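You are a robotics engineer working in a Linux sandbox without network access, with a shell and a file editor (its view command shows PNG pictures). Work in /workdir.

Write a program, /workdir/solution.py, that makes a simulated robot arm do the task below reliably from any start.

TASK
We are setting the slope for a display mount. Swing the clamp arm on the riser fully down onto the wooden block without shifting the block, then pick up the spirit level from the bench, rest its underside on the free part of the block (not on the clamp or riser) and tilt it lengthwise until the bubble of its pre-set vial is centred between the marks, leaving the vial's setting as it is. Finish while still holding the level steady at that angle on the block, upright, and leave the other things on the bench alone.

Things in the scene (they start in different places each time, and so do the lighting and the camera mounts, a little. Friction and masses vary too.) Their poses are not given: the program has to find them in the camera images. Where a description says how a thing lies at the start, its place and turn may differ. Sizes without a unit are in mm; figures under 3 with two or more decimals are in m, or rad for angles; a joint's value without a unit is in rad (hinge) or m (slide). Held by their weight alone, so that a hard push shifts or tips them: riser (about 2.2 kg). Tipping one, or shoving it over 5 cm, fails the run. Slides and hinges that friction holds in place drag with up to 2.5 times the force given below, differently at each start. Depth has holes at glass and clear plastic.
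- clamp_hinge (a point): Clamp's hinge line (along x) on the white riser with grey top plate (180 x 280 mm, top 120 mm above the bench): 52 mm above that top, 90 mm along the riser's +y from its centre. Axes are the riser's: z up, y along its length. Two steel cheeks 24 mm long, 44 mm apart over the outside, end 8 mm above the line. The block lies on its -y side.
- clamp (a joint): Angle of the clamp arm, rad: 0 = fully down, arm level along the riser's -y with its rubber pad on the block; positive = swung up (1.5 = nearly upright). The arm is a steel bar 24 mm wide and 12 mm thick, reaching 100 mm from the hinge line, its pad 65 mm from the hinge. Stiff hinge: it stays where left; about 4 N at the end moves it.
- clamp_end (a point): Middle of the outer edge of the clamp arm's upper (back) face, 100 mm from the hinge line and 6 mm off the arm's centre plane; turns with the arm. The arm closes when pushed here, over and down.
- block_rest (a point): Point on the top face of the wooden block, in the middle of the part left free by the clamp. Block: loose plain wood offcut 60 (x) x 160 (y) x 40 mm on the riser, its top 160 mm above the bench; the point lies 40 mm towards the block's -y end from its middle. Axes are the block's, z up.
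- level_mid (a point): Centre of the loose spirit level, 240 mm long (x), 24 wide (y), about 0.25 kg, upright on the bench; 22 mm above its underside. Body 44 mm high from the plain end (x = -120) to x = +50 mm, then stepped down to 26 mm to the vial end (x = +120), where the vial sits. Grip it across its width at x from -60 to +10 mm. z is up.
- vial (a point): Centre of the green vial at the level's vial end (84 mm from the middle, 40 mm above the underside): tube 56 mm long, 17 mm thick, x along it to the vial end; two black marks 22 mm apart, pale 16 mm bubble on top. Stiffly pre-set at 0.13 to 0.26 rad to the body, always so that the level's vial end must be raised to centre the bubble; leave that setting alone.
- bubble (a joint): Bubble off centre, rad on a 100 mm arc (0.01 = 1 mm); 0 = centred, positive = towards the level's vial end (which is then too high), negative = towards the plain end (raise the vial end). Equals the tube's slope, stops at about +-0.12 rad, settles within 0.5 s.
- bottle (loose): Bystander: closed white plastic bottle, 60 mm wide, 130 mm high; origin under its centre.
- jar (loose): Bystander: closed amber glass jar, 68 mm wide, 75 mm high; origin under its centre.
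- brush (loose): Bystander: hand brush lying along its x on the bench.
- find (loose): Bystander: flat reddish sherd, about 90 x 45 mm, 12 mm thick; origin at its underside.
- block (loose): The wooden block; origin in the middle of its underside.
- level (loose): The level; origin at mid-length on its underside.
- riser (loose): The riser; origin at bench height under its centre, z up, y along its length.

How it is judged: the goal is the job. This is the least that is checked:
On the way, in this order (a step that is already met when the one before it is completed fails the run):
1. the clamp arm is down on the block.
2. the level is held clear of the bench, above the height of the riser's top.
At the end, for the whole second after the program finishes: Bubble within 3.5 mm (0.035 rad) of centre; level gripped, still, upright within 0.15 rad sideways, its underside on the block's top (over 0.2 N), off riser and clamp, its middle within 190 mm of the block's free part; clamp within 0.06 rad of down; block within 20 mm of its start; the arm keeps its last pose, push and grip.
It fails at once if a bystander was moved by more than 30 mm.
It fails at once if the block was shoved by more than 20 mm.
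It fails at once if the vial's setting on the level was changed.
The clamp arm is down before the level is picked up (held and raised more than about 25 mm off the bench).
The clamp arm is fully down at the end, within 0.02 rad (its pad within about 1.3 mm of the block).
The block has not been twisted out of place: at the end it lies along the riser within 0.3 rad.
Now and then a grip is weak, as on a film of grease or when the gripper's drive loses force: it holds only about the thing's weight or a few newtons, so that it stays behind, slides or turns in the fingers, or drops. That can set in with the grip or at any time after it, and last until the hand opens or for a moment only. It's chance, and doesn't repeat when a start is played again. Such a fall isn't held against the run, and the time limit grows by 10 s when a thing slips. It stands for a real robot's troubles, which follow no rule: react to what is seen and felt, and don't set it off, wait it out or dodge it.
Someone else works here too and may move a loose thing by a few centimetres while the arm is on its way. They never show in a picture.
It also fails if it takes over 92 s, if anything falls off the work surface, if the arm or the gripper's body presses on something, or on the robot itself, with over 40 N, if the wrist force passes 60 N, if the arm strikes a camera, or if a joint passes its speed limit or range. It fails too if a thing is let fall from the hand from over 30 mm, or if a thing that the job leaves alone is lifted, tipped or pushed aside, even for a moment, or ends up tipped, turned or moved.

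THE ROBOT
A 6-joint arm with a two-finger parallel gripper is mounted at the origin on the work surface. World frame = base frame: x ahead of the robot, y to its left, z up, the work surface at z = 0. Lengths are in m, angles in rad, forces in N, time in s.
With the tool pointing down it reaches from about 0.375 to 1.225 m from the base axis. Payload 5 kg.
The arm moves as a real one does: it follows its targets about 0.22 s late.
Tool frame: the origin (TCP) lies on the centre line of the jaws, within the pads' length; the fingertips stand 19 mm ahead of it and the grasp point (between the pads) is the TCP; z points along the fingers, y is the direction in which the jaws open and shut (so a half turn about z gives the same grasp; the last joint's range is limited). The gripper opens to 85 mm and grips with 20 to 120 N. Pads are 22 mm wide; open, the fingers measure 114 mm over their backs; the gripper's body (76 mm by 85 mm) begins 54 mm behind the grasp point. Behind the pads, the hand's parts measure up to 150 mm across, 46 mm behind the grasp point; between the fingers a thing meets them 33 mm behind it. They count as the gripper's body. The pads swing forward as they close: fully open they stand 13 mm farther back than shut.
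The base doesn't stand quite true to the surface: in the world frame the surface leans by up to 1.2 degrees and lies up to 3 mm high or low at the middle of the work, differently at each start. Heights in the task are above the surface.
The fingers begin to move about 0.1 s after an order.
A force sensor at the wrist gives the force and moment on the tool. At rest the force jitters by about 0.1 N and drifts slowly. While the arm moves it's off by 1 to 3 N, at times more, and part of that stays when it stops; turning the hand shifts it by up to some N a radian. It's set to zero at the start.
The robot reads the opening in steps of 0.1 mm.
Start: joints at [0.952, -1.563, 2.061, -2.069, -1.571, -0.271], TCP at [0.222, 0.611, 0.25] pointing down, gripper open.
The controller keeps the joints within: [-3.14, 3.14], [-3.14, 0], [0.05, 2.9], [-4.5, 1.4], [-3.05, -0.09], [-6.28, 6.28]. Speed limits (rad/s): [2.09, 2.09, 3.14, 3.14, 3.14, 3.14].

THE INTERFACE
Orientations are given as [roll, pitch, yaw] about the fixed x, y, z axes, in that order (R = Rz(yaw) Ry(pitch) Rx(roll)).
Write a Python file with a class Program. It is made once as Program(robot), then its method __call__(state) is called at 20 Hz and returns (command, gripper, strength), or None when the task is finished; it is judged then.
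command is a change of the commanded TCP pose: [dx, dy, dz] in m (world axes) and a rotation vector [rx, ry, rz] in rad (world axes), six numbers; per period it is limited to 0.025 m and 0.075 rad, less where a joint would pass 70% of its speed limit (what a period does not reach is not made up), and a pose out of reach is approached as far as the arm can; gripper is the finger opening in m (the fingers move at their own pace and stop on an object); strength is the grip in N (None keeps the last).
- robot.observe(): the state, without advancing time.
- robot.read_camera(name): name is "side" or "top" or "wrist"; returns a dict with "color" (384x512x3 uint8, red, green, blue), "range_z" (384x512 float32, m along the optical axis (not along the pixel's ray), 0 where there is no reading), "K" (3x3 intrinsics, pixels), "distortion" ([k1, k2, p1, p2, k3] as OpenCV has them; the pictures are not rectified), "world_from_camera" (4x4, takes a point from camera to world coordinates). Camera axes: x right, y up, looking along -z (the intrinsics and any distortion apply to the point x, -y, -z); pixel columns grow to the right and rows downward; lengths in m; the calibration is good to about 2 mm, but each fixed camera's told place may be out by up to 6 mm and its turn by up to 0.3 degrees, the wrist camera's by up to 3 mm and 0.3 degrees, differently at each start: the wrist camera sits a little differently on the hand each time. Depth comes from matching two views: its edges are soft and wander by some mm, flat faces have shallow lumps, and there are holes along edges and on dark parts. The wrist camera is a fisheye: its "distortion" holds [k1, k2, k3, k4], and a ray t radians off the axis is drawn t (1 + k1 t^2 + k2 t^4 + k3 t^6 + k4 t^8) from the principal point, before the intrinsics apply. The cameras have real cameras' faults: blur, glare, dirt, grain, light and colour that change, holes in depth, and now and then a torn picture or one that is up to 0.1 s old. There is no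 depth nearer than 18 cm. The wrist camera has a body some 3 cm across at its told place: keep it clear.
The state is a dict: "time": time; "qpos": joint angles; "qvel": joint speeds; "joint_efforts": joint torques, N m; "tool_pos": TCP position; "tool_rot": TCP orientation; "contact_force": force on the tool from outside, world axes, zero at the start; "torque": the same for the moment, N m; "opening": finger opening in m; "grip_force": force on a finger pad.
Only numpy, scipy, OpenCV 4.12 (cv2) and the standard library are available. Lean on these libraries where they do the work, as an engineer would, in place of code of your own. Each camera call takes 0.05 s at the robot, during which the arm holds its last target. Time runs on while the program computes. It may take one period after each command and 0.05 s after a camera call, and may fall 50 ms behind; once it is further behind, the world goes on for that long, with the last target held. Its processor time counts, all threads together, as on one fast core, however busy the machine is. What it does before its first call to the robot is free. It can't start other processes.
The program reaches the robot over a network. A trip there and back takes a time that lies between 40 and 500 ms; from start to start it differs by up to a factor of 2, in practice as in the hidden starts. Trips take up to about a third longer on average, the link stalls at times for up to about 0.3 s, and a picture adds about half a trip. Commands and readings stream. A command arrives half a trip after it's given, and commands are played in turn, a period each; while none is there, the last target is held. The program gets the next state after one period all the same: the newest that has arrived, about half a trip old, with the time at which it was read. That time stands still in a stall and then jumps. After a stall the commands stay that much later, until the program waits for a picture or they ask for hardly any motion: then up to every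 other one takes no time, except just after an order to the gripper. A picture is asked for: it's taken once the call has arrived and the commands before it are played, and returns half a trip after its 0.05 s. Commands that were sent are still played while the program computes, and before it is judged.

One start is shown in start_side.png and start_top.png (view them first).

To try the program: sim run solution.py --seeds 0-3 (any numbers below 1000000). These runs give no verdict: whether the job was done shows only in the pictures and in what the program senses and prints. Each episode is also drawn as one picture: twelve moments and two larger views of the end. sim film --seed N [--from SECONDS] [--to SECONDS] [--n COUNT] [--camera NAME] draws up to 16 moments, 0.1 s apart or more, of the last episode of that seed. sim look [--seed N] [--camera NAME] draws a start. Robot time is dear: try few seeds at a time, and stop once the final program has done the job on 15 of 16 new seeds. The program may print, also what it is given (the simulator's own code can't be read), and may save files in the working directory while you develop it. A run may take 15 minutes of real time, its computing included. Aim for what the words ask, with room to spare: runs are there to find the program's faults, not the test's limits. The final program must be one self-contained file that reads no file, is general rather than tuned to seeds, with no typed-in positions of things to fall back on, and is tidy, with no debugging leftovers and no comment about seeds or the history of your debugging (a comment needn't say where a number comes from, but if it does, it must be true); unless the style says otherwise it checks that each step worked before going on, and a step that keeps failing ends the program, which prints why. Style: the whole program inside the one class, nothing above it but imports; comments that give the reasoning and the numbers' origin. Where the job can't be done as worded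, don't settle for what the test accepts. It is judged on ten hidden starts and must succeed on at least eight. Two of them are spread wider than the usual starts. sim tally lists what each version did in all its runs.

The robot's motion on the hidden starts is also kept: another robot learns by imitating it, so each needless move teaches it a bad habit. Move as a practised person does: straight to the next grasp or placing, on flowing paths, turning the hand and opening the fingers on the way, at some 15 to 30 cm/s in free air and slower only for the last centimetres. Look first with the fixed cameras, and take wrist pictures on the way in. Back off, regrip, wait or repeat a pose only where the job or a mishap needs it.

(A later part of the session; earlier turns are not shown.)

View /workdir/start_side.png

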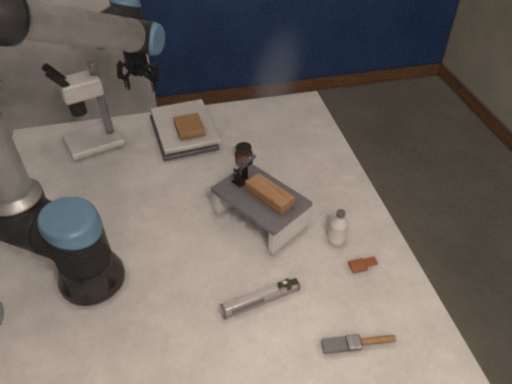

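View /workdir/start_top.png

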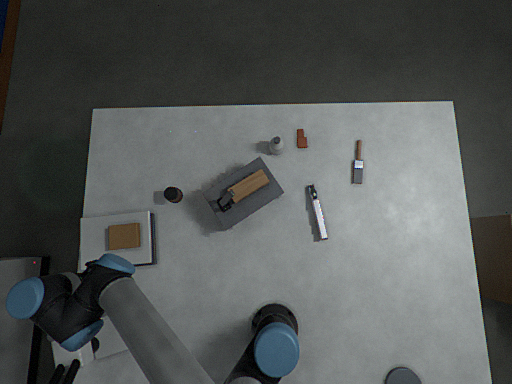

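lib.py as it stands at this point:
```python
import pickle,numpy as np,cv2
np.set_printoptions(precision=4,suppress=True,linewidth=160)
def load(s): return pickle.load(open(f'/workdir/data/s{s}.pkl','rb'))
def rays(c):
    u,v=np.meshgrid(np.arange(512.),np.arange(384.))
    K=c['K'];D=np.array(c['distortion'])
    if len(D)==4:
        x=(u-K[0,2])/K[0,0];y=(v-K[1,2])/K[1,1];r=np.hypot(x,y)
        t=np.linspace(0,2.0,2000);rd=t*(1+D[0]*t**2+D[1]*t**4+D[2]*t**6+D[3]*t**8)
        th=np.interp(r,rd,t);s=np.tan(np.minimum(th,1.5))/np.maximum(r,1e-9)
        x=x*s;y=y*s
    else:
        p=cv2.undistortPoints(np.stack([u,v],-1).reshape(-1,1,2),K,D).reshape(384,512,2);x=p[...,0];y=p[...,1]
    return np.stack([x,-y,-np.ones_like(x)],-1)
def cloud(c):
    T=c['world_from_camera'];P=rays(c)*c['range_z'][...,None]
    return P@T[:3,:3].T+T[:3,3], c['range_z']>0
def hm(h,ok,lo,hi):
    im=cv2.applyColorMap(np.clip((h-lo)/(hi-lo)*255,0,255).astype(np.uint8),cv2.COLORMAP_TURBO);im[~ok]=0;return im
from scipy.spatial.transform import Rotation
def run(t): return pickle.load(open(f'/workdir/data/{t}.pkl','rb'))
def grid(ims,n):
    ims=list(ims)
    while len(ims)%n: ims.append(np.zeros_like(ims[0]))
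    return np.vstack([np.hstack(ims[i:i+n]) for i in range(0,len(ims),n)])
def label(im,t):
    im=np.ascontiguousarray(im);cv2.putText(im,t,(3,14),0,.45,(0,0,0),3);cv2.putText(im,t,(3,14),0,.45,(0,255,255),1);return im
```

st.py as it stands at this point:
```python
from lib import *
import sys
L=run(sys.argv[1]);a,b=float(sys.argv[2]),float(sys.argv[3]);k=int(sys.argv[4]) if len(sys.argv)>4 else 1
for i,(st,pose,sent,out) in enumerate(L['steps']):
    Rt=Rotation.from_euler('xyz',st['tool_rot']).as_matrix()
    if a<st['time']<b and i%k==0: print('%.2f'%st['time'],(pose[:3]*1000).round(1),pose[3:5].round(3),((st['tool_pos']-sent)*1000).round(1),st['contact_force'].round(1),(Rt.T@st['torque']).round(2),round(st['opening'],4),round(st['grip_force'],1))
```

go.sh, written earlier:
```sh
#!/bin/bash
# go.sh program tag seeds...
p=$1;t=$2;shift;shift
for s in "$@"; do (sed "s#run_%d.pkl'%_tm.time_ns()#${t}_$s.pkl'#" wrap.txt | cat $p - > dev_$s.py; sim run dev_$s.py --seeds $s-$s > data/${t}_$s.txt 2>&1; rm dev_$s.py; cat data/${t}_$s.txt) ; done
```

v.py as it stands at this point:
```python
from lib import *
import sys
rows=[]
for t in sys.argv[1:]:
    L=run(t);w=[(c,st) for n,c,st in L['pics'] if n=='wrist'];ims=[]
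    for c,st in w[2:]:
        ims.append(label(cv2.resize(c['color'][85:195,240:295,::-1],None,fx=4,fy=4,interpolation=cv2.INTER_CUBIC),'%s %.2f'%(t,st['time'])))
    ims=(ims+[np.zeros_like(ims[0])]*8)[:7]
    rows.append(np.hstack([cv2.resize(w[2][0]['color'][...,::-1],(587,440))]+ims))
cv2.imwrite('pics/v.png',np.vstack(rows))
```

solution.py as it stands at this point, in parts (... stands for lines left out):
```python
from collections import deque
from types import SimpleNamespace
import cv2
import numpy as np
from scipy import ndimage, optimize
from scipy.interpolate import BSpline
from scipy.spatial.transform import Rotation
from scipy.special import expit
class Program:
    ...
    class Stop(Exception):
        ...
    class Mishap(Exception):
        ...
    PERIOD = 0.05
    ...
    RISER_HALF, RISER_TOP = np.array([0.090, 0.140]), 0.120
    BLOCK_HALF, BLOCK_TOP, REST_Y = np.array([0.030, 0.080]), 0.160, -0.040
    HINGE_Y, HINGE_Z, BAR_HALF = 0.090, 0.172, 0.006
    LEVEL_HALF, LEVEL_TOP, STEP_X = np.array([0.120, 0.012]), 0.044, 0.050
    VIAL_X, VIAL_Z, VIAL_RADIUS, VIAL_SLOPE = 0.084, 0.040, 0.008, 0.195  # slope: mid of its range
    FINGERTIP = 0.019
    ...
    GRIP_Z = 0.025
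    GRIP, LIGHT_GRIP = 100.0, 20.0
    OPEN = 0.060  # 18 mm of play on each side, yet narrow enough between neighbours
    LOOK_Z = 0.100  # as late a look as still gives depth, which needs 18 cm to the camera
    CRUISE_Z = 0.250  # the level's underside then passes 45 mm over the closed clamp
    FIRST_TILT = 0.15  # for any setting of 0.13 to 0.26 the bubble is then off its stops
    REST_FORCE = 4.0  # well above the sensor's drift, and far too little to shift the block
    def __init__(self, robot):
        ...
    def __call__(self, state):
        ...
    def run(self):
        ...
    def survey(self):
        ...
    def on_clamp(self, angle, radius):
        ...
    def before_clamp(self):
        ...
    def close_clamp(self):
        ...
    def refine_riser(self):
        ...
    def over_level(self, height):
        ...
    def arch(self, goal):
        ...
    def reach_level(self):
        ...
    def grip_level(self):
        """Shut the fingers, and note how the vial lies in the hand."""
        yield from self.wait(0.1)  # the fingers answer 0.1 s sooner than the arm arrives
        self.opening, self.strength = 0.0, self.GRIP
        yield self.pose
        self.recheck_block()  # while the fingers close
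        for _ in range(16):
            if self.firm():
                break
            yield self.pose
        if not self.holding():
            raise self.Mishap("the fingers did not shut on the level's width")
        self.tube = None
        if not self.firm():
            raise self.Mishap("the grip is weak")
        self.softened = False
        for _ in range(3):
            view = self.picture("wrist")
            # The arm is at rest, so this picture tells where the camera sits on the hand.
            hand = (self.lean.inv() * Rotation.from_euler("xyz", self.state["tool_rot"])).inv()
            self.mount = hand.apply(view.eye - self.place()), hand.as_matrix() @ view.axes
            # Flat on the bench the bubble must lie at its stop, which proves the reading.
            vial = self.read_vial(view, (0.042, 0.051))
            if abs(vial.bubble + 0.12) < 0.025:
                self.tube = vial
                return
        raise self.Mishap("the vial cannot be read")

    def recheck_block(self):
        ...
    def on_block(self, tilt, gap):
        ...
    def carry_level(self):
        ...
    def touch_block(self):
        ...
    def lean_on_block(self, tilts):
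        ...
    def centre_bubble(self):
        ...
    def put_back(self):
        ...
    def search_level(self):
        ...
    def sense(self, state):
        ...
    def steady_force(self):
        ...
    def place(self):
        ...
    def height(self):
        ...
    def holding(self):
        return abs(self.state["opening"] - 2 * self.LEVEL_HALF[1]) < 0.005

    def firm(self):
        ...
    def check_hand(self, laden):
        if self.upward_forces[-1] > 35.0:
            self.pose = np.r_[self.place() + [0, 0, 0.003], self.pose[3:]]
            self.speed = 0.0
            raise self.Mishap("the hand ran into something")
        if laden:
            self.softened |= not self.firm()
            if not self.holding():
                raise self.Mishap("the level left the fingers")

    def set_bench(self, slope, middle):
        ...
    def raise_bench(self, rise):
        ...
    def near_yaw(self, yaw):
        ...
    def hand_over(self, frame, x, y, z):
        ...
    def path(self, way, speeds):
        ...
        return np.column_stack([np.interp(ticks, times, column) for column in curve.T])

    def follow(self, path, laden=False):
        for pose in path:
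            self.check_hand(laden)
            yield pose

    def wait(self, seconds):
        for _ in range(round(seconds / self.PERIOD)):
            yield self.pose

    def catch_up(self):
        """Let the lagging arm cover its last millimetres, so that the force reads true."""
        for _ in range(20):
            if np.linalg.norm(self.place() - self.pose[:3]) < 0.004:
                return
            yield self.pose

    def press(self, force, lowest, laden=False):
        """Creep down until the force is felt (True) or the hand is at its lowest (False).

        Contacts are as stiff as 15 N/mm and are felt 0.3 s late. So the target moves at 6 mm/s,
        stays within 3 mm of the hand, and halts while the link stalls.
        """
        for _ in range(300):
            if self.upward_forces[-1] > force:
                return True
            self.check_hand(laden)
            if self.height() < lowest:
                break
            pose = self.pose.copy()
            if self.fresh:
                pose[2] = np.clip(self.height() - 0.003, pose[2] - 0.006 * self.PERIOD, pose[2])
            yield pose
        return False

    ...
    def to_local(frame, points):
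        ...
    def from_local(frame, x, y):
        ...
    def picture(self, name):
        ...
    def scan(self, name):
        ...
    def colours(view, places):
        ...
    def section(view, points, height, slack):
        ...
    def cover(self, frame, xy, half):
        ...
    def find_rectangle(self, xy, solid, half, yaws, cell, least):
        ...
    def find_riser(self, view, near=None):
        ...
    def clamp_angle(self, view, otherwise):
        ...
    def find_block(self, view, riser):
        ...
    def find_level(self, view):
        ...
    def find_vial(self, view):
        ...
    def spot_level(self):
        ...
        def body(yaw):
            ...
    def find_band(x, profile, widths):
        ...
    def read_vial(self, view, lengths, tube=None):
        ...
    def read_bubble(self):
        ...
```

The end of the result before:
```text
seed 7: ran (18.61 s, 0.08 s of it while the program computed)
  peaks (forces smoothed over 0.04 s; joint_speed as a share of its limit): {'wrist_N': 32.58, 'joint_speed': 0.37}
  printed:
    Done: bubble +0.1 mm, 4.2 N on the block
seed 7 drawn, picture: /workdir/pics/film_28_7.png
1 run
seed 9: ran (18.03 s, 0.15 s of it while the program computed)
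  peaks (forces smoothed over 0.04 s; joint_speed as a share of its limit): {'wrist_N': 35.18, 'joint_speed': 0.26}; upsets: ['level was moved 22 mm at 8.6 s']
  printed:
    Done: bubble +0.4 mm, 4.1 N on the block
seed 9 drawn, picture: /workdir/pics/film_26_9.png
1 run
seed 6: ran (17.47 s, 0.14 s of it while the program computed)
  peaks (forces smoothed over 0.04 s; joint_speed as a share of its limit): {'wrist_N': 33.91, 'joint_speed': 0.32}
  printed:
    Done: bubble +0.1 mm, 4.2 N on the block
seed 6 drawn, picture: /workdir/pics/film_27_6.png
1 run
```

```bash
cd /workdir; cat > plot.py <<'E'
from lib import *
import sys
rows=[]
for t in sys.argv[1:]:
    L=run(t);S=L['steps'];T=np.array([s[0]['time'] for s in S]);k=np.r_[True,np.diff(T)>0];S=[s for s,a in zip(S,k) if a];T=T[k]
    P=np.array([s[0]['tool_pos'] for s in S]);v=np.linalg.norm(np.gradient(P,T,axis=0),axis=1);F=np.array([s[0]['contact_force'][2] for s in S]);G=np.array([s[0]['grip_force'] for s in S]);O=np.array([s[0]['opening'] for s in S])
    im=np.full((330,1600,3),255,np.uint8);sx=1580/max(20,T[-1])
    for x in range(int(T[-1])+1): cv2.line(im,(int(x*sx),0),(int(x*sx),330),(225,225,225));cv2.putText(im,str(x),(int(x*sx),327),0,.35,(0,0,0))
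    for y in range(0,300,80): cv2.line(im,(0,290-y),(1600,290-y),(225,225,225))
    for y,c in [(v*800,(255,0,0)),(P[:,2]*800,(0,150,0)),(F*8,(0,0,255)),(G*.8,(0,170,220)),(O*800,(150,150,150))]:
        cv2.polylines(im,[np.c_[T*sx,290-y].astype(np.int32)],False,c,1,cv2.LINE_AA)
    for n,c,st in L['pics']: cv2.putText(im,n[0],(int(st['time']*sx),28),0,.5,(0,0,0))
    rows.append(label(im,t+' blue speed, green z (0.1/div), red Fz (10/div)'))
cv2.imwrite('pics/v.png',np.vstack(rows))
E
python3 plot.py c_7 c_9 c_6
cat > fault.txt <<'E'

_Logged=Program
class Program(_Logged):
    _t=None;_n=0
    def __call__(s,st):
        out=_Logged.__call__(s,st)
        if out is None: return None
        if s._t is None and st['grip_force']>90: s._t=st['time']
        if s._t is not None and st['time']>s._t+F_T and s._n<F_N:
            if s._n==0: print('fault at',st['time'],st['tool_pos'])
            s._n+=1;return out[0],F_O,F_S
        return out
E
cat > gof.sh <<'E'
#!/bin/bash
# gof.sh tag seed delay periods opening strength
(cat solution.py; sed "s#run_%d.pkl'%_tm.time_ns()#$1.pkl'#" wrap.txt; sed "s/F_T/$3/;s/F_N/$4/;s/F_O/$5/;s/F_S/$6/" fault.txt) > dev_$1.py; sim run dev_$1.py --seeds $2-$2 > data/$1.txt 2>&1; rm dev_$1.py; echo "== $*"; cat data/$1.txt
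E
chmod +x gof.sh
```

View /workdir/pics/v.png

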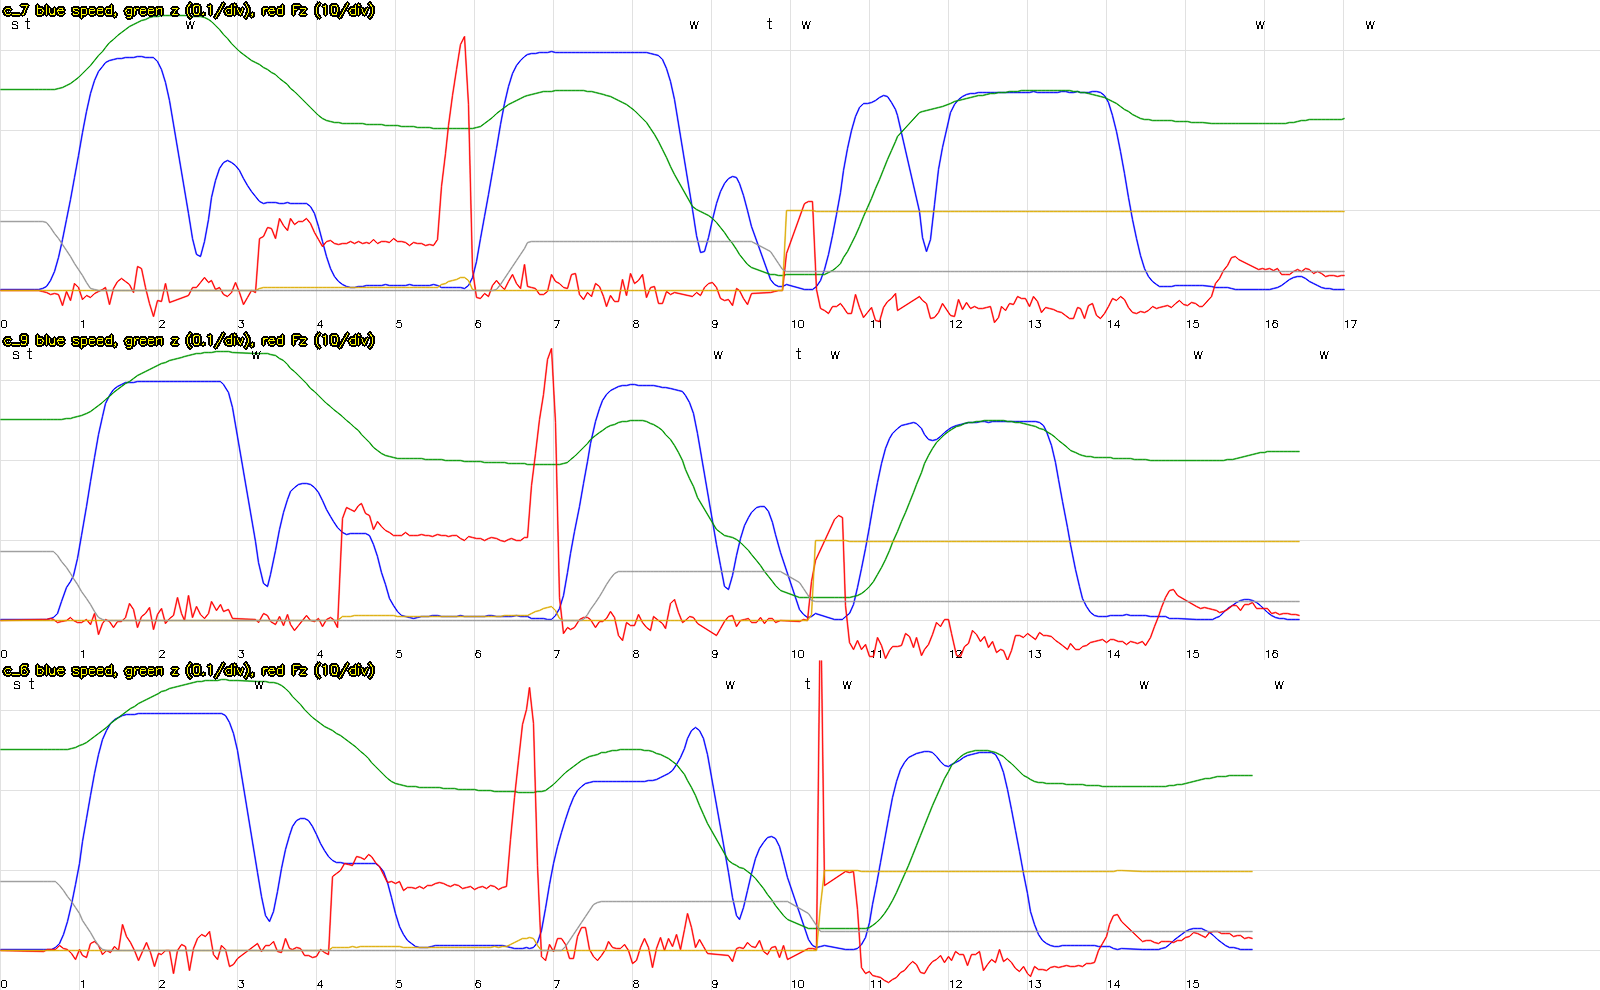

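```bash
cd /workdir; python3 st.py c_6 9.7 11.1; ./gof.sh f1 3 0.3 40 0.04 20 & ./gof.sh f2 4 1.8 8 0.04 20 & ./gof.sh f3 5 1.6 1 0.0243 20; wait
```

```text
9.72 [ 563.4 -348.6   25.8] [-2.343  0.   ] [ 1.8  1.6 42.7] [-4.8 -6.6 -0.5] [ 0.05  0.21 -0.18] 0.06 0.0
9.77 [ 563.4 -348.6   25. ] [-2.343  0.   ] [ 1.4  1.1 36.3] [-4.7 -6.9  0.4] [ 0.06  0.2  -0.2 ] 0.06 0.0
9.82 [ 563.4 -348.6   25. ] [-2.343  0.   ] [ 1.   0.6 29.2] [-4.5 -6.4  0.5] [ 0.06  0.22 -0.19] 0.06 0.0
9.87 [ 563.4 -348.6   25. ] [-2.343  0.   ] [ 0.7  0.4 22.5] [-4.6 -5.6 -0.9] [ 0.06  0.21 -0.18] 0.06 0.0
9.92 [ 563.4 -348.6   25. ] [-2.343  0.   ] [ 0.5  0.3 16.4] [-5.2 -5.2  0.5] [ 0.05  0.2  -0.19] 0.06 0.0
9.97 [ 563.4 -348.6   25. ] [-2.343  0.   ] [ 0.3  0.2 11.4] [-5.1 -6.3 -1.2] [ 0.07  0.2  -0.19] 0.06 0.0
10.23 [ 563.4 -348.6   25. ] [-2.343  0.   ] [-0.   0.1  0.9] [-4.3 -6.4  0.2] [ 0.04  0.21 -0.17] 0.0456 0.0
10.28 [ 563.4 -348.6   25. ] [-2.343  0.   ] [-0.   0.   0.5] [-4.4 -6.4  0.2] [ 0.05  0.19 -0.18] 0.0381 0.0
10.33 [ 563.4 -348.6   25. ] [-2.343  0.   ] [-0.   0.   0.3] [-4.4 -6.3  0.1] [ 0.04  0.2  -0.2 ] 0.0305 0.0
10.38 [ 563.4 -348.6   25. ] [-2.343  0.   ] [ 0.  -0.1  0.3] [-14.5   3.   45.6] [-3.86  0.36 -0.25] 0.0234 55.5
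10.43 [ 563.4 -348.6   26.6] [-2.343  0.   ] [ 0.2 -0.2 -1.1] [-4.4 -6.9  8.1] [ 0.12  0.28 -0.2 ] 0.0229 99.1
10.70 [ 563.4 -348.6   28.2] [-2.343  0.   ] [ 0.2 -0.3 -2.7] [-6.  -4.6  9.8] [-0.75  0.21 -0.17] 0.0229 99.6
10.75 [ 563.4 -348.6   31.7] [-2.343  0.   ] [ 0.2 -0.3 -6.2] [-6.2 -4.9  9.7] [-0.75  0.2  -0.19] 0.0229 99.6
10.80 [ 563.4 -348.6   37. ] [-2.343  0.   ] [  0.1  -0.3 -11.5] [-6.3 -4.7  9.8] [-0.76  0.21 -0.2 ] 0.0229 99.6
10.85 [ 563.4 -348.6   43.7] [-2.343  0.   ] [  0.   -0.3 -18.2] [-4.4 -6.2  5.1] [-0.04  0.17 -0.19] 0.0229 99.5
10.90 [ 563.4 -348.6   51.8] [-2.343  0.   ] [ -0.2  -0.1 -26.3] [-4.4 -6.6 -2.2] [ 0.06  0.2  -0.21] 0.0229 98.2
10.95 [ 563.4 -348.6   61.5] [-2.343  0.   ] [ -0.6   0.2 -35.6] [-5.  -6.3 -2.9] [ 0.04  0.22 -0.2 ] 0.0229 98.2
11.00 [ 563.4 -348.6   72.7] [-2.343  0.   ] [ -0.8   0.3 -45.6] [-4.5 -6.3 -2.7] [ 0.06  0.21 -0.19] 0.0229 98.2
11.05 [ 563.4 -348.6   85. ] [-2.343  0.   ] [ -1.    0.3 -55.7] [-5.3 -6.  -3.1] [ 0.06  0.21 -0.19] 0.0229 98.2
== f1 3 0.3 40 0.04 20
seed 3: ran (13.1 s, 0.23 s of it while the program computed)
  peaks (forces smoothed over 0.04 s; joint_speed as a share of its limit): {'wrist_N': 38.2, 'joint_speed': 0.31}; upsets: ['level was moved 25 mm at 8.1 s']
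  printed:
    fault at 10.8917 [ 0.51504983 -0.20238233  0.02127877]
    At 11.1 s: the grip weakened on lifting
    At 11.4 s: the level left the fingers
    Traceback (most recent call last):
      File "/workdir/dev_f1.py", line 725, in __call__
        try: out=_Base.__call__(s,st)
                 ~~~~~~~~~~~~~~^^^^^^
      File "/workdir/dev_f1.py", line 62, in __call__
        pose = np.array(next(self.job), float)
                        ~~~~^^^^^^^^^^
      File "/workdir/dev_f1.py", line 84, in run
        yield from get_ready()
      File "/workdir/dev_f1.py", line 335, in search_level
        if np.hypot(*(self.pose - self.level)[:2]) < 0.03:
                      ~~~~~~~~~~^~~~~~~~~~~~
    ValueError: operands could not be broadcast together with shapes (6,) (3,) 
seed 3 drawn, picture: /workdir/pics/film_30_3.png
1 run
== f2 4 1.8 8 0.04 20
seed 4: ran (13.32 s, 0.17 s of it while the program computed)
  peaks (forces smoothed over 0.04 s; joint_speed as a share of its limit): {'wrist_N': 33.23, 'joint_speed': 0.34}
  printed:
    fault at 11.3917 [ 0.57900224 -0.21175597  0.24738808]
    At 11.6 s: the level left the fingers
    Traceback (most recent call last):
      File "/workdir/dev_f2.py", line 725, in __call__
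        try: out=_Base.__call__(s,st)
                 ~~~~~~~~~~~~~~^^^^^^
      File "/workdir/dev_f2.py", line 62, in __call__
        pose = np.array(next(self.job), float)
                        ~~~~^^^^^^^^^^
      File "/workdir/dev_f2.py", line 84, in run
        yield from get_ready()
      File "/workdir/dev_f2.py", line 335, in search_level
        if np.hypot(*(self.pose - self.level)[:2]) < 0.03:
                      ~~~~~~~~~~^~~~~~~~~~~~
    ValueError: operands could not be broadcast together with shapes (6,) (3,) 
seed 4 drawn, picture: /workdir/pics/film_31_4.png
1 run
== f3 5 1.6 1 0.0243 20
seed 5: ran (18.36 s, 0.33 s of it while the program computed)
  peaks (forces smoothed over 0.04 s; joint_speed as a share of its limit): {'wrist_N': 34.71, 'joint_speed': 0.33}
  printed:
    fault at 12.6833 [ 0.61624825 -0.25051227  0.22290344]
    Done: bubble -0.1 mm, 4.5 N on the block
seed 5 drawn, picture: /workdir/pics/film_29_5.png
1 run
```

```bash
cd /workdir; python3 - <<'E'
s=open('solution.py').read()
s=s.replace("np.hypot(*(self.pose - self.level)[:2]) < 0.03","np.hypot(*self.pose[:2] - self.level[:2]) < 0.03")
old=s[s.index("        self.opening, self.strength = 0.0, self.GRIP\n"):s.index('        raise self.Mishap("the vial cannot be read")')]
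new='''        # The pads swing forward as they shut and would slam the level on the bench: touch it
        # lightly first, then squeeze.
        self.opening, self.strength, self.tube = 0.0, self.LIGHT_GRIP, None
        yield self.pose
        self.recheck_block()  # while the fingers close
        yield from self.wait(1.0, until=lambda: self.holding() and self.state["grip_force"] > 5)
        if not self.holding():
            raise self.Mishap("the fingers did not shut on the level's width")
        self.strength, self.softened = self.GRIP, False
        yield self.pose
        for _ in range(3):
            view = self.picture("wrist")
            # The arm is at rest, so this picture tells where the camera sits on the hand.
            hand = (self.lean.inv() * Rotation.from_euler("xyz", self.state["tool_rot"])).inv()
            self.mount = hand.apply(view.eye - self.place()), hand.as_matrix() @ view.axes
            # Flat on the bench the bubble must lie at its stop, which proves the reading.
            vial = self.read_vial(view, (0.042, 0.051))
            if abs(vial.bubble + 0.12) < 0.025:
                break
        else:
            raise self.Mishap("the vial cannot be read")
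        self.tube = vial
        yield from self.wait(0.6, until=self.firm)
        if not self.firm():
            raise self.Mishap("the grip is weak")
'''
s=s.replace(old+'        raise self.Mishap("the vial cannot be read")\n',new)
s=s.replace('''    def wait(self, seconds):
        for _ in range(round(seconds / self.PERIOD)):
            yield self.pose
''','''    def wait(self, seconds, until=lambda: False):
        for _ in range(round(seconds / self.PERIOD)):
            if until():
                return
            yield self.pose
''')
s=s.replace('''        for _ in range(20):
            if np.linalg.norm(self.place() - self.pose[:3]) < 0.004:
                return
            yield self.pose
''','''        yield from self.wait(1.0, lambda: np.linalg.norm(self.place() - self.pose[:3]) < 0.004)
''')
s=s.replace("self.upward_forces[-1] > 35.0","self.upward_forces[-1] > 40.0")
s=s.replace('''        return abs(self.state["opening"] - 2 * self.LEVEL_HALF[1]) < 0.005''','''        return self.opening == 0 and abs(self.state["opening"] - 2 * self.LEVEL_HALF[1]) < 0.005''')
open('solution.py','w').write(s)
E
./gof.sh f1 3 0.3 12 0.04 20 & ./gof.sh f2 4 1.8 8 0.04 20 & ./gof.sh f3 5 1.6 3 0.0243 20; wait; python3 plot.py f1 f2 f3
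```

View /workdir/pics/v.png

```text
== f1 3 0.3 12 0.04 20
seed 3: ran (22.06 s, 0.29 s of it while the program computed)
  peaks (forces smoothed over 0.04 s; joint_speed as a share of its limit): {'wrist_N': 38.94, 'joint_speed': 0.31}; upsets: ['level was moved 25 mm at 8.1 s']
  printed:
    fault at 11.2583 [ 0.51511928 -0.20127914  0.02470215]
    At 11.6 s: the level left the fingers
    Done: bubble -0.4 mm, 3.9 N on the block
seed 3 drawn, picture: /workdir/pics/film_34_3.png
1 run
== f3 5 1.6 3 0.0243 20
seed 5: ran (23.63 s, 0.32 s of it while the program computed)
  peaks (forces smoothed over 0.04 s; joint_speed as a share of its limit): {'wrist_N': 35.61, 'joint_speed': 0.33}
  printed:
    fault at 12.7833 [ 0.60352272 -0.2075234   0.23617045]
    At 13.2 s: the level left the fingers
    Done: bubble +0.0 mm, 3.8 N on the block
seed 5 drawn, picture: /workdir/pics/film_33_5.png
1 run
== f2 4 1.8 8 0.04 20
seed 4: ran (31.25 s, 0.84 s of it while the program computed)
  peaks (forces smoothed over 0.04 s; joint_speed as a share of its limit): {'wrist_N': 31.27, 'joint_speed': 0.48}
  printed:
    fault at 11.6333 [ 0.62068708 -0.16690076  0.25144044]
    At 12.4 s: the level has slipped in the fingers, or its bubble cannot be seen
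    At 16.4 s: the wrist camera does not find the vial
    At 24.8 s: the wrist camera does not find the vial
    Stopped: the level has fallen and is not standing upright on the bench
seed 4 drawn, picture: /workdir/pics/film_32_4.png
1 run
```

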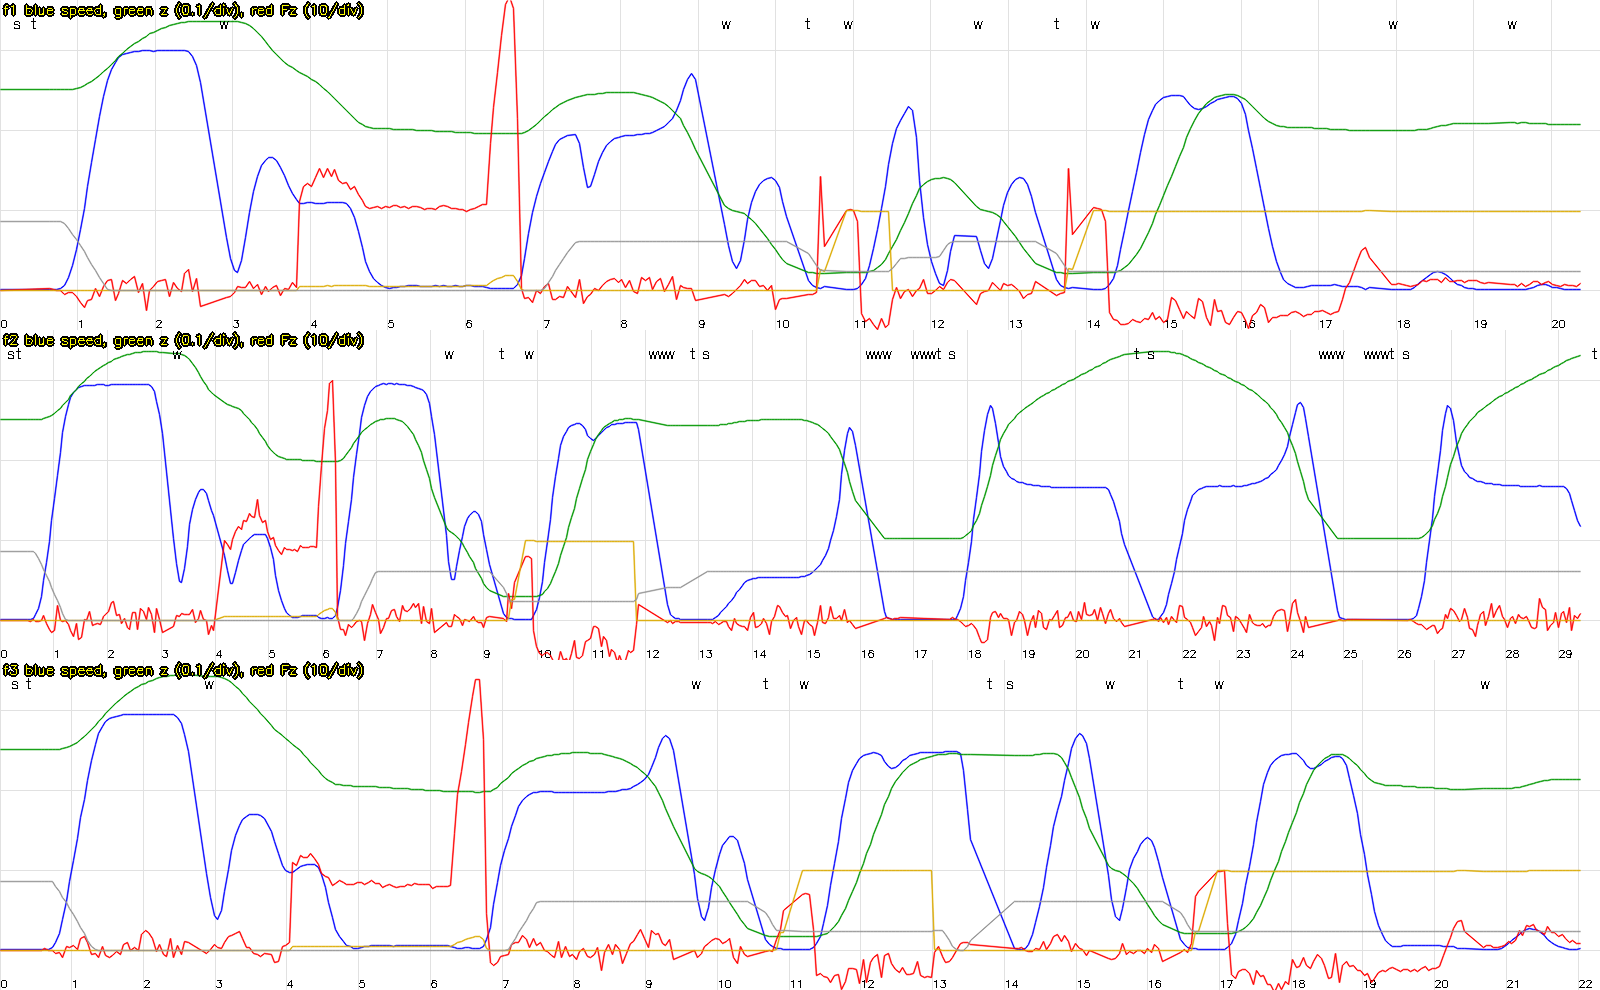

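View /workdir/pics/film_32_4.png

```bash
cd /workdir; python3 - <<'E'
from lib import *
L=run('f2');ims=[]
for i in (11,13,14): pass
sel=[(n,c,st) for n,c,st in L['pics'] if st['time']>12.5]
print([(n,round(st['time'],1)) for n,c,st in sel])
for n,c,st in [sel[1],sel[2],[x for x in sel if x[0]=='top' and x[2]['time']>20][0]]:
    P,ok=cloud(c);ims+=[c['color'][...,::-1],hm(P[...,2],ok,-.01,.08)]
cv2.imwrite('pics/v.png',cv2.resize(grid(ims,2),None,fx=1.6,fy=1.6,interpolation=cv2.INTER_CUBIC))
E
```

View /workdir/pics/v.png

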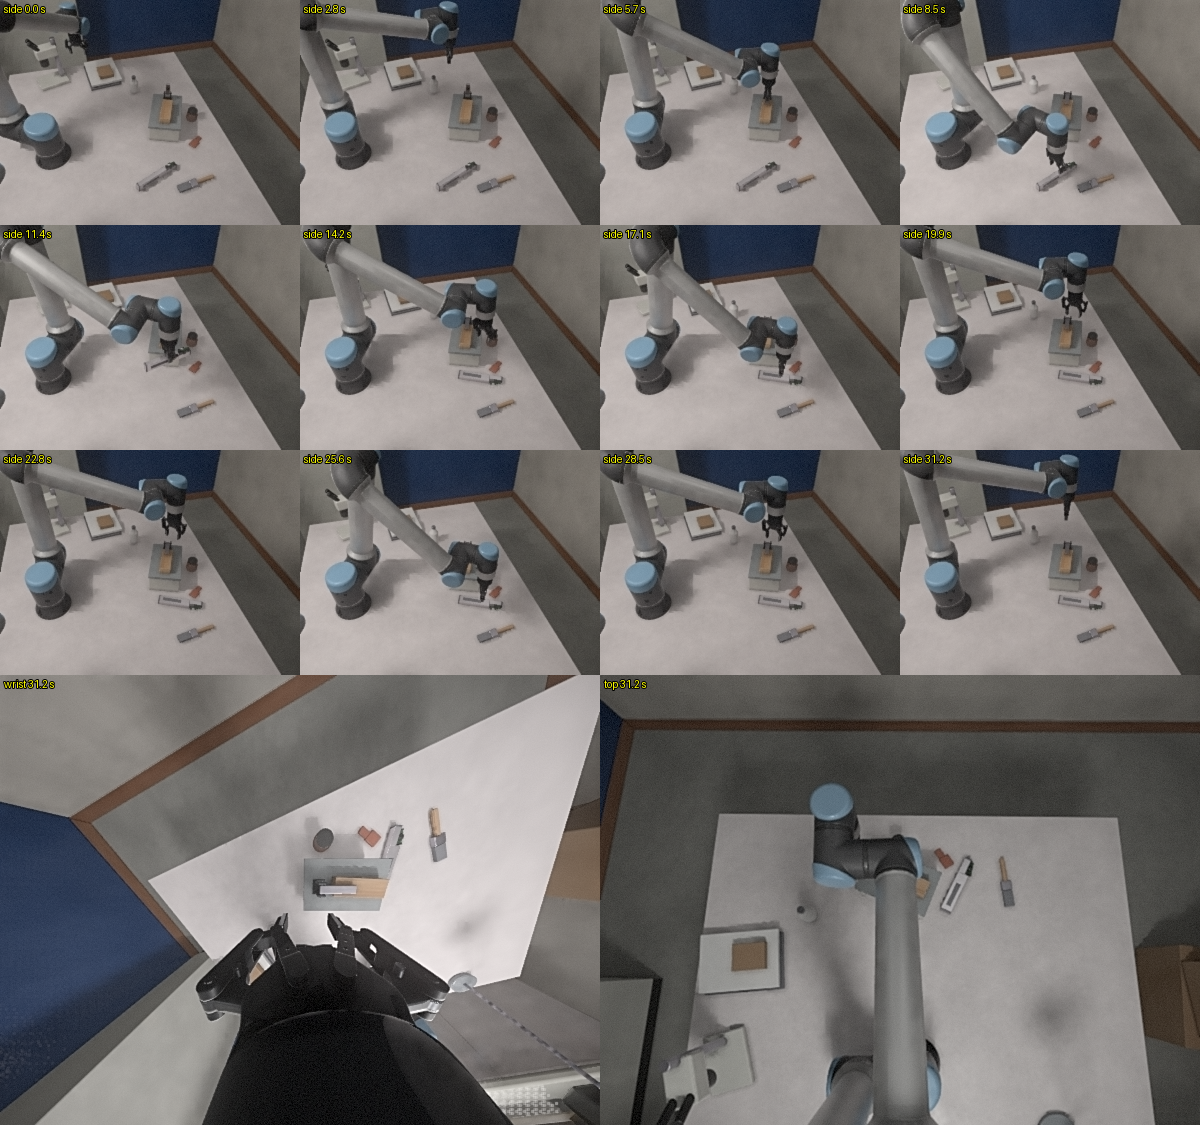

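```text
[('top', 12.8), ('side', 13.1), ('wrist', 16.1), ('wrist', 16.2), ('wrist', 16.4), ('wrist', 16.9), ('wrist', 17.1), ('wrist', 17.2), ('top', 17.4), ('side', 17.6), ('top', 21.1), ('side', 21.3), ('wrist', 24.5), ('wrist', 24.7), ('wrist', 24.8), ('wrist', 25.3), ('wrist', 25.5), ('wrist', 25.7), ('top', 25.8), ('side', 26.1), ('top', 29.6), ('side', 29.8)]
```

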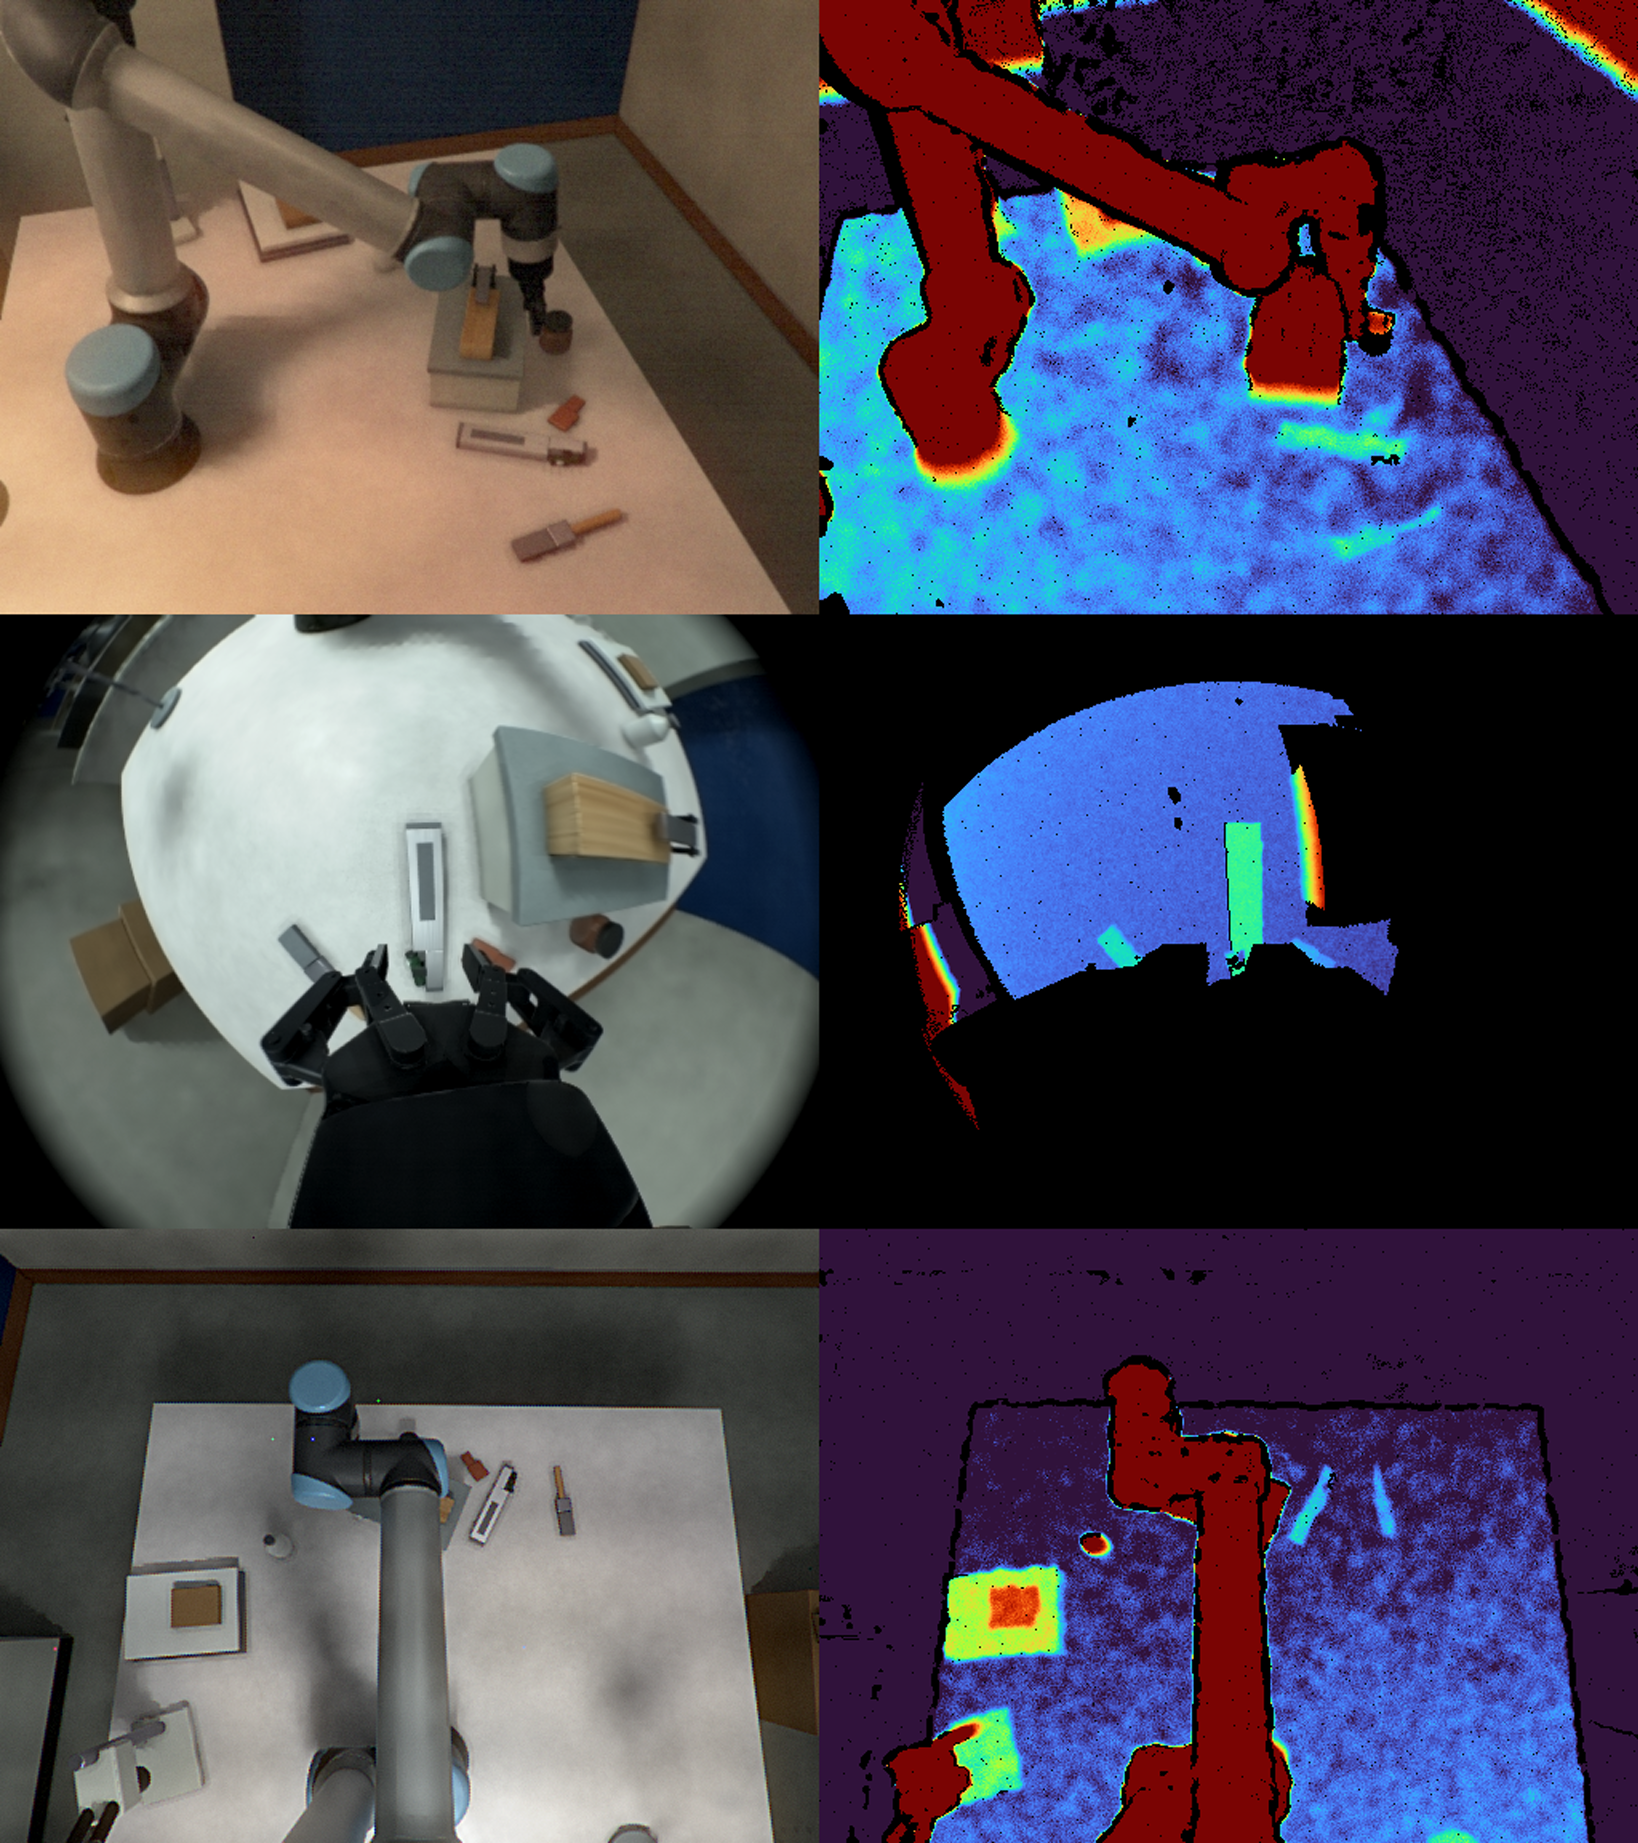

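```bash
cd /workdir; python3 - <<'E'
s=open('solution.py').read()
s=s.replace('''            if self.upward_forces[-1] > force:
                return True
''','''            if self.upward_forces[-1] > force:
                self.pose[2] = self.height()  # take back what is still under way
                return True
''')
open('solution.py','w').write(s)
E
cat > batch.sh <<'E'
#!/bin/bash
t=$1;shift
printf '%s\n' "$@" | xargs -P 4 -I{} ./go.sh solution.py $t {} > /dev/null
for s in "$@"; do grep -v -E "printed|1 run" data/${t}_$s.txt | sed 's/peaks (.*limit)://;s/seed .* drawn, picture: .workdir.//' | tr -s ' \n' ' '; echo; done
python3 - $t "$@" <<'P'
from lib import *
import sys
for s in sys.argv[2:]:
    L=run(f'{sys.argv[1]}_{s}');g=np.array([(st['time'],st['grip_force'],st['opening'],out[2],out[1],st['tool_pos'][2]) for st,p,se,out in L['steps']])
    k=np.convolve((g[:,3]==100)&(g[:,4]==0),np.ones(5))[:len(g)]==5;w=g[k&(g[:,1]<94)]
    if len(w): print(s,'soft',len(w),w[0,[0,1,5]],w[-1,[0,1,5]],'gripped at',g[k][0,0])
P
E
chmod +x batch.sh; time ./batch.sh d $(seq 100 111)
```

```text
seed 100: ran (19.5 s, 0.19 s of it while the program computed) {'wrist_N': 33.61, 'joint_speed': 0.4} At 10.4 s: the grip is weak Done: bubble +0.3 mm, 4.0 N on the block pics/film_36_100.png 
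seed 101: ran (14.67 s, 0.15 s of it while the program computed) {'wrist_N': 37.55, 'joint_speed': 0.26} Done: bubble +0.1 mm, 5.8 N on the block pics/film_38_101.png 
seed 102: ran (17.94 s, 0.13 s of it while the program computed) {'wrist_N': 32.09, 'joint_speed': 0.25}; upsets: ['level was moved 26 mm at 8.3 s'] Done: bubble +0.0 mm, 4.5 N on the block pics/film_35_102.png 
seed 103: ran (18.11 s, 0.17 s of it while the program computed) {'wrist_N': 34.03, 'joint_speed': 0.3}; upsets: ['level was moved 18 mm at 8.5 s'] Done: bubble +0.3 mm, 4.0 N on the block pics/film_37_103.png 
seed 104: ran (23.68 s, 0.14 s of it while the program computed) {'wrist_N': 31.02, 'joint_speed': 0.35} At 10.4 s: the vial cannot be read At 12.2 s: the vial cannot be read At 14.0 s: the vial cannot be read Done: bubble +0.1 mm, 4.1 N on the block pics/film_39_104.png 
seed 105: ran (22.58 s, 0.14 s of it while the program computed) {'wrist_N': 36.66, 'joint_speed': 0.3}; upsets: ['level was moved 29 mm at 7.8 s'] At 9.9 s: the grip weakened on lifting Done: bubble +0.5 mm, 3.7 N on the block pics/film_40_105.png 
seed 106: ran (16.42 s, 0.12 s of it while the program computed) {'wrist_N': 33.93, 'joint_speed': 0.54} Done: bubble -0.6 mm, 3.4 N on the block pics/film_41_106.png 
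seed 107: ran (36.85 s, 0.24 s of it while the program computed) {'wrist_N': 30.93, 'joint_speed': 0.52} At 23.7 s: the bubble does not settle between the marks Done: bubble +0.0 mm, 3.4 N on the block pics/film_42_107.png 
seed 108: ran (14.46 s, 0.17 s of it while the program computed) {'wrist_N': 34.22, 'joint_speed': 0.26}; upsets: ['level was moved 27 mm at 6.9 s'] Done: bubble -0.6 mm, 5.0 N on the block pics/film_43_108.png 
seed 109: ran (16.92 s, 0.14 s of it while the program computed) {'wrist_N': 31.68, 'joint_speed': 0.34} Done: bubble +0.0 mm, 3.8 N on the block pics/film_44_109.png 
seed 110: ran (17.35 s, 0.15 s of it while the program computed) {'wrist_N': 35.75, 'joint_speed': 0.3} Done: bubble +0.3 mm, 3.5 N on the block pics/film_45_110.png 
seed 111: ran (16.51 s, 0.14 s of it while the program computed) {'wrist_N': 36.84, 'joint_speed': 0.32} Done: bubble -0.3 mm, 4.4 N on the block pics/film_46_111.png 
100 soft 9 [9.9417 6.5258 0.0258] [10.3417  6.4916  0.0258] gripped at 9.9417
105 soft 29 [ 9.8833 69.29    0.0273] [11.4333 64.675   0.0273] gripped at 9.8833

real	2m24.101s
user	0m2.139s
sys	0m0.482s
```

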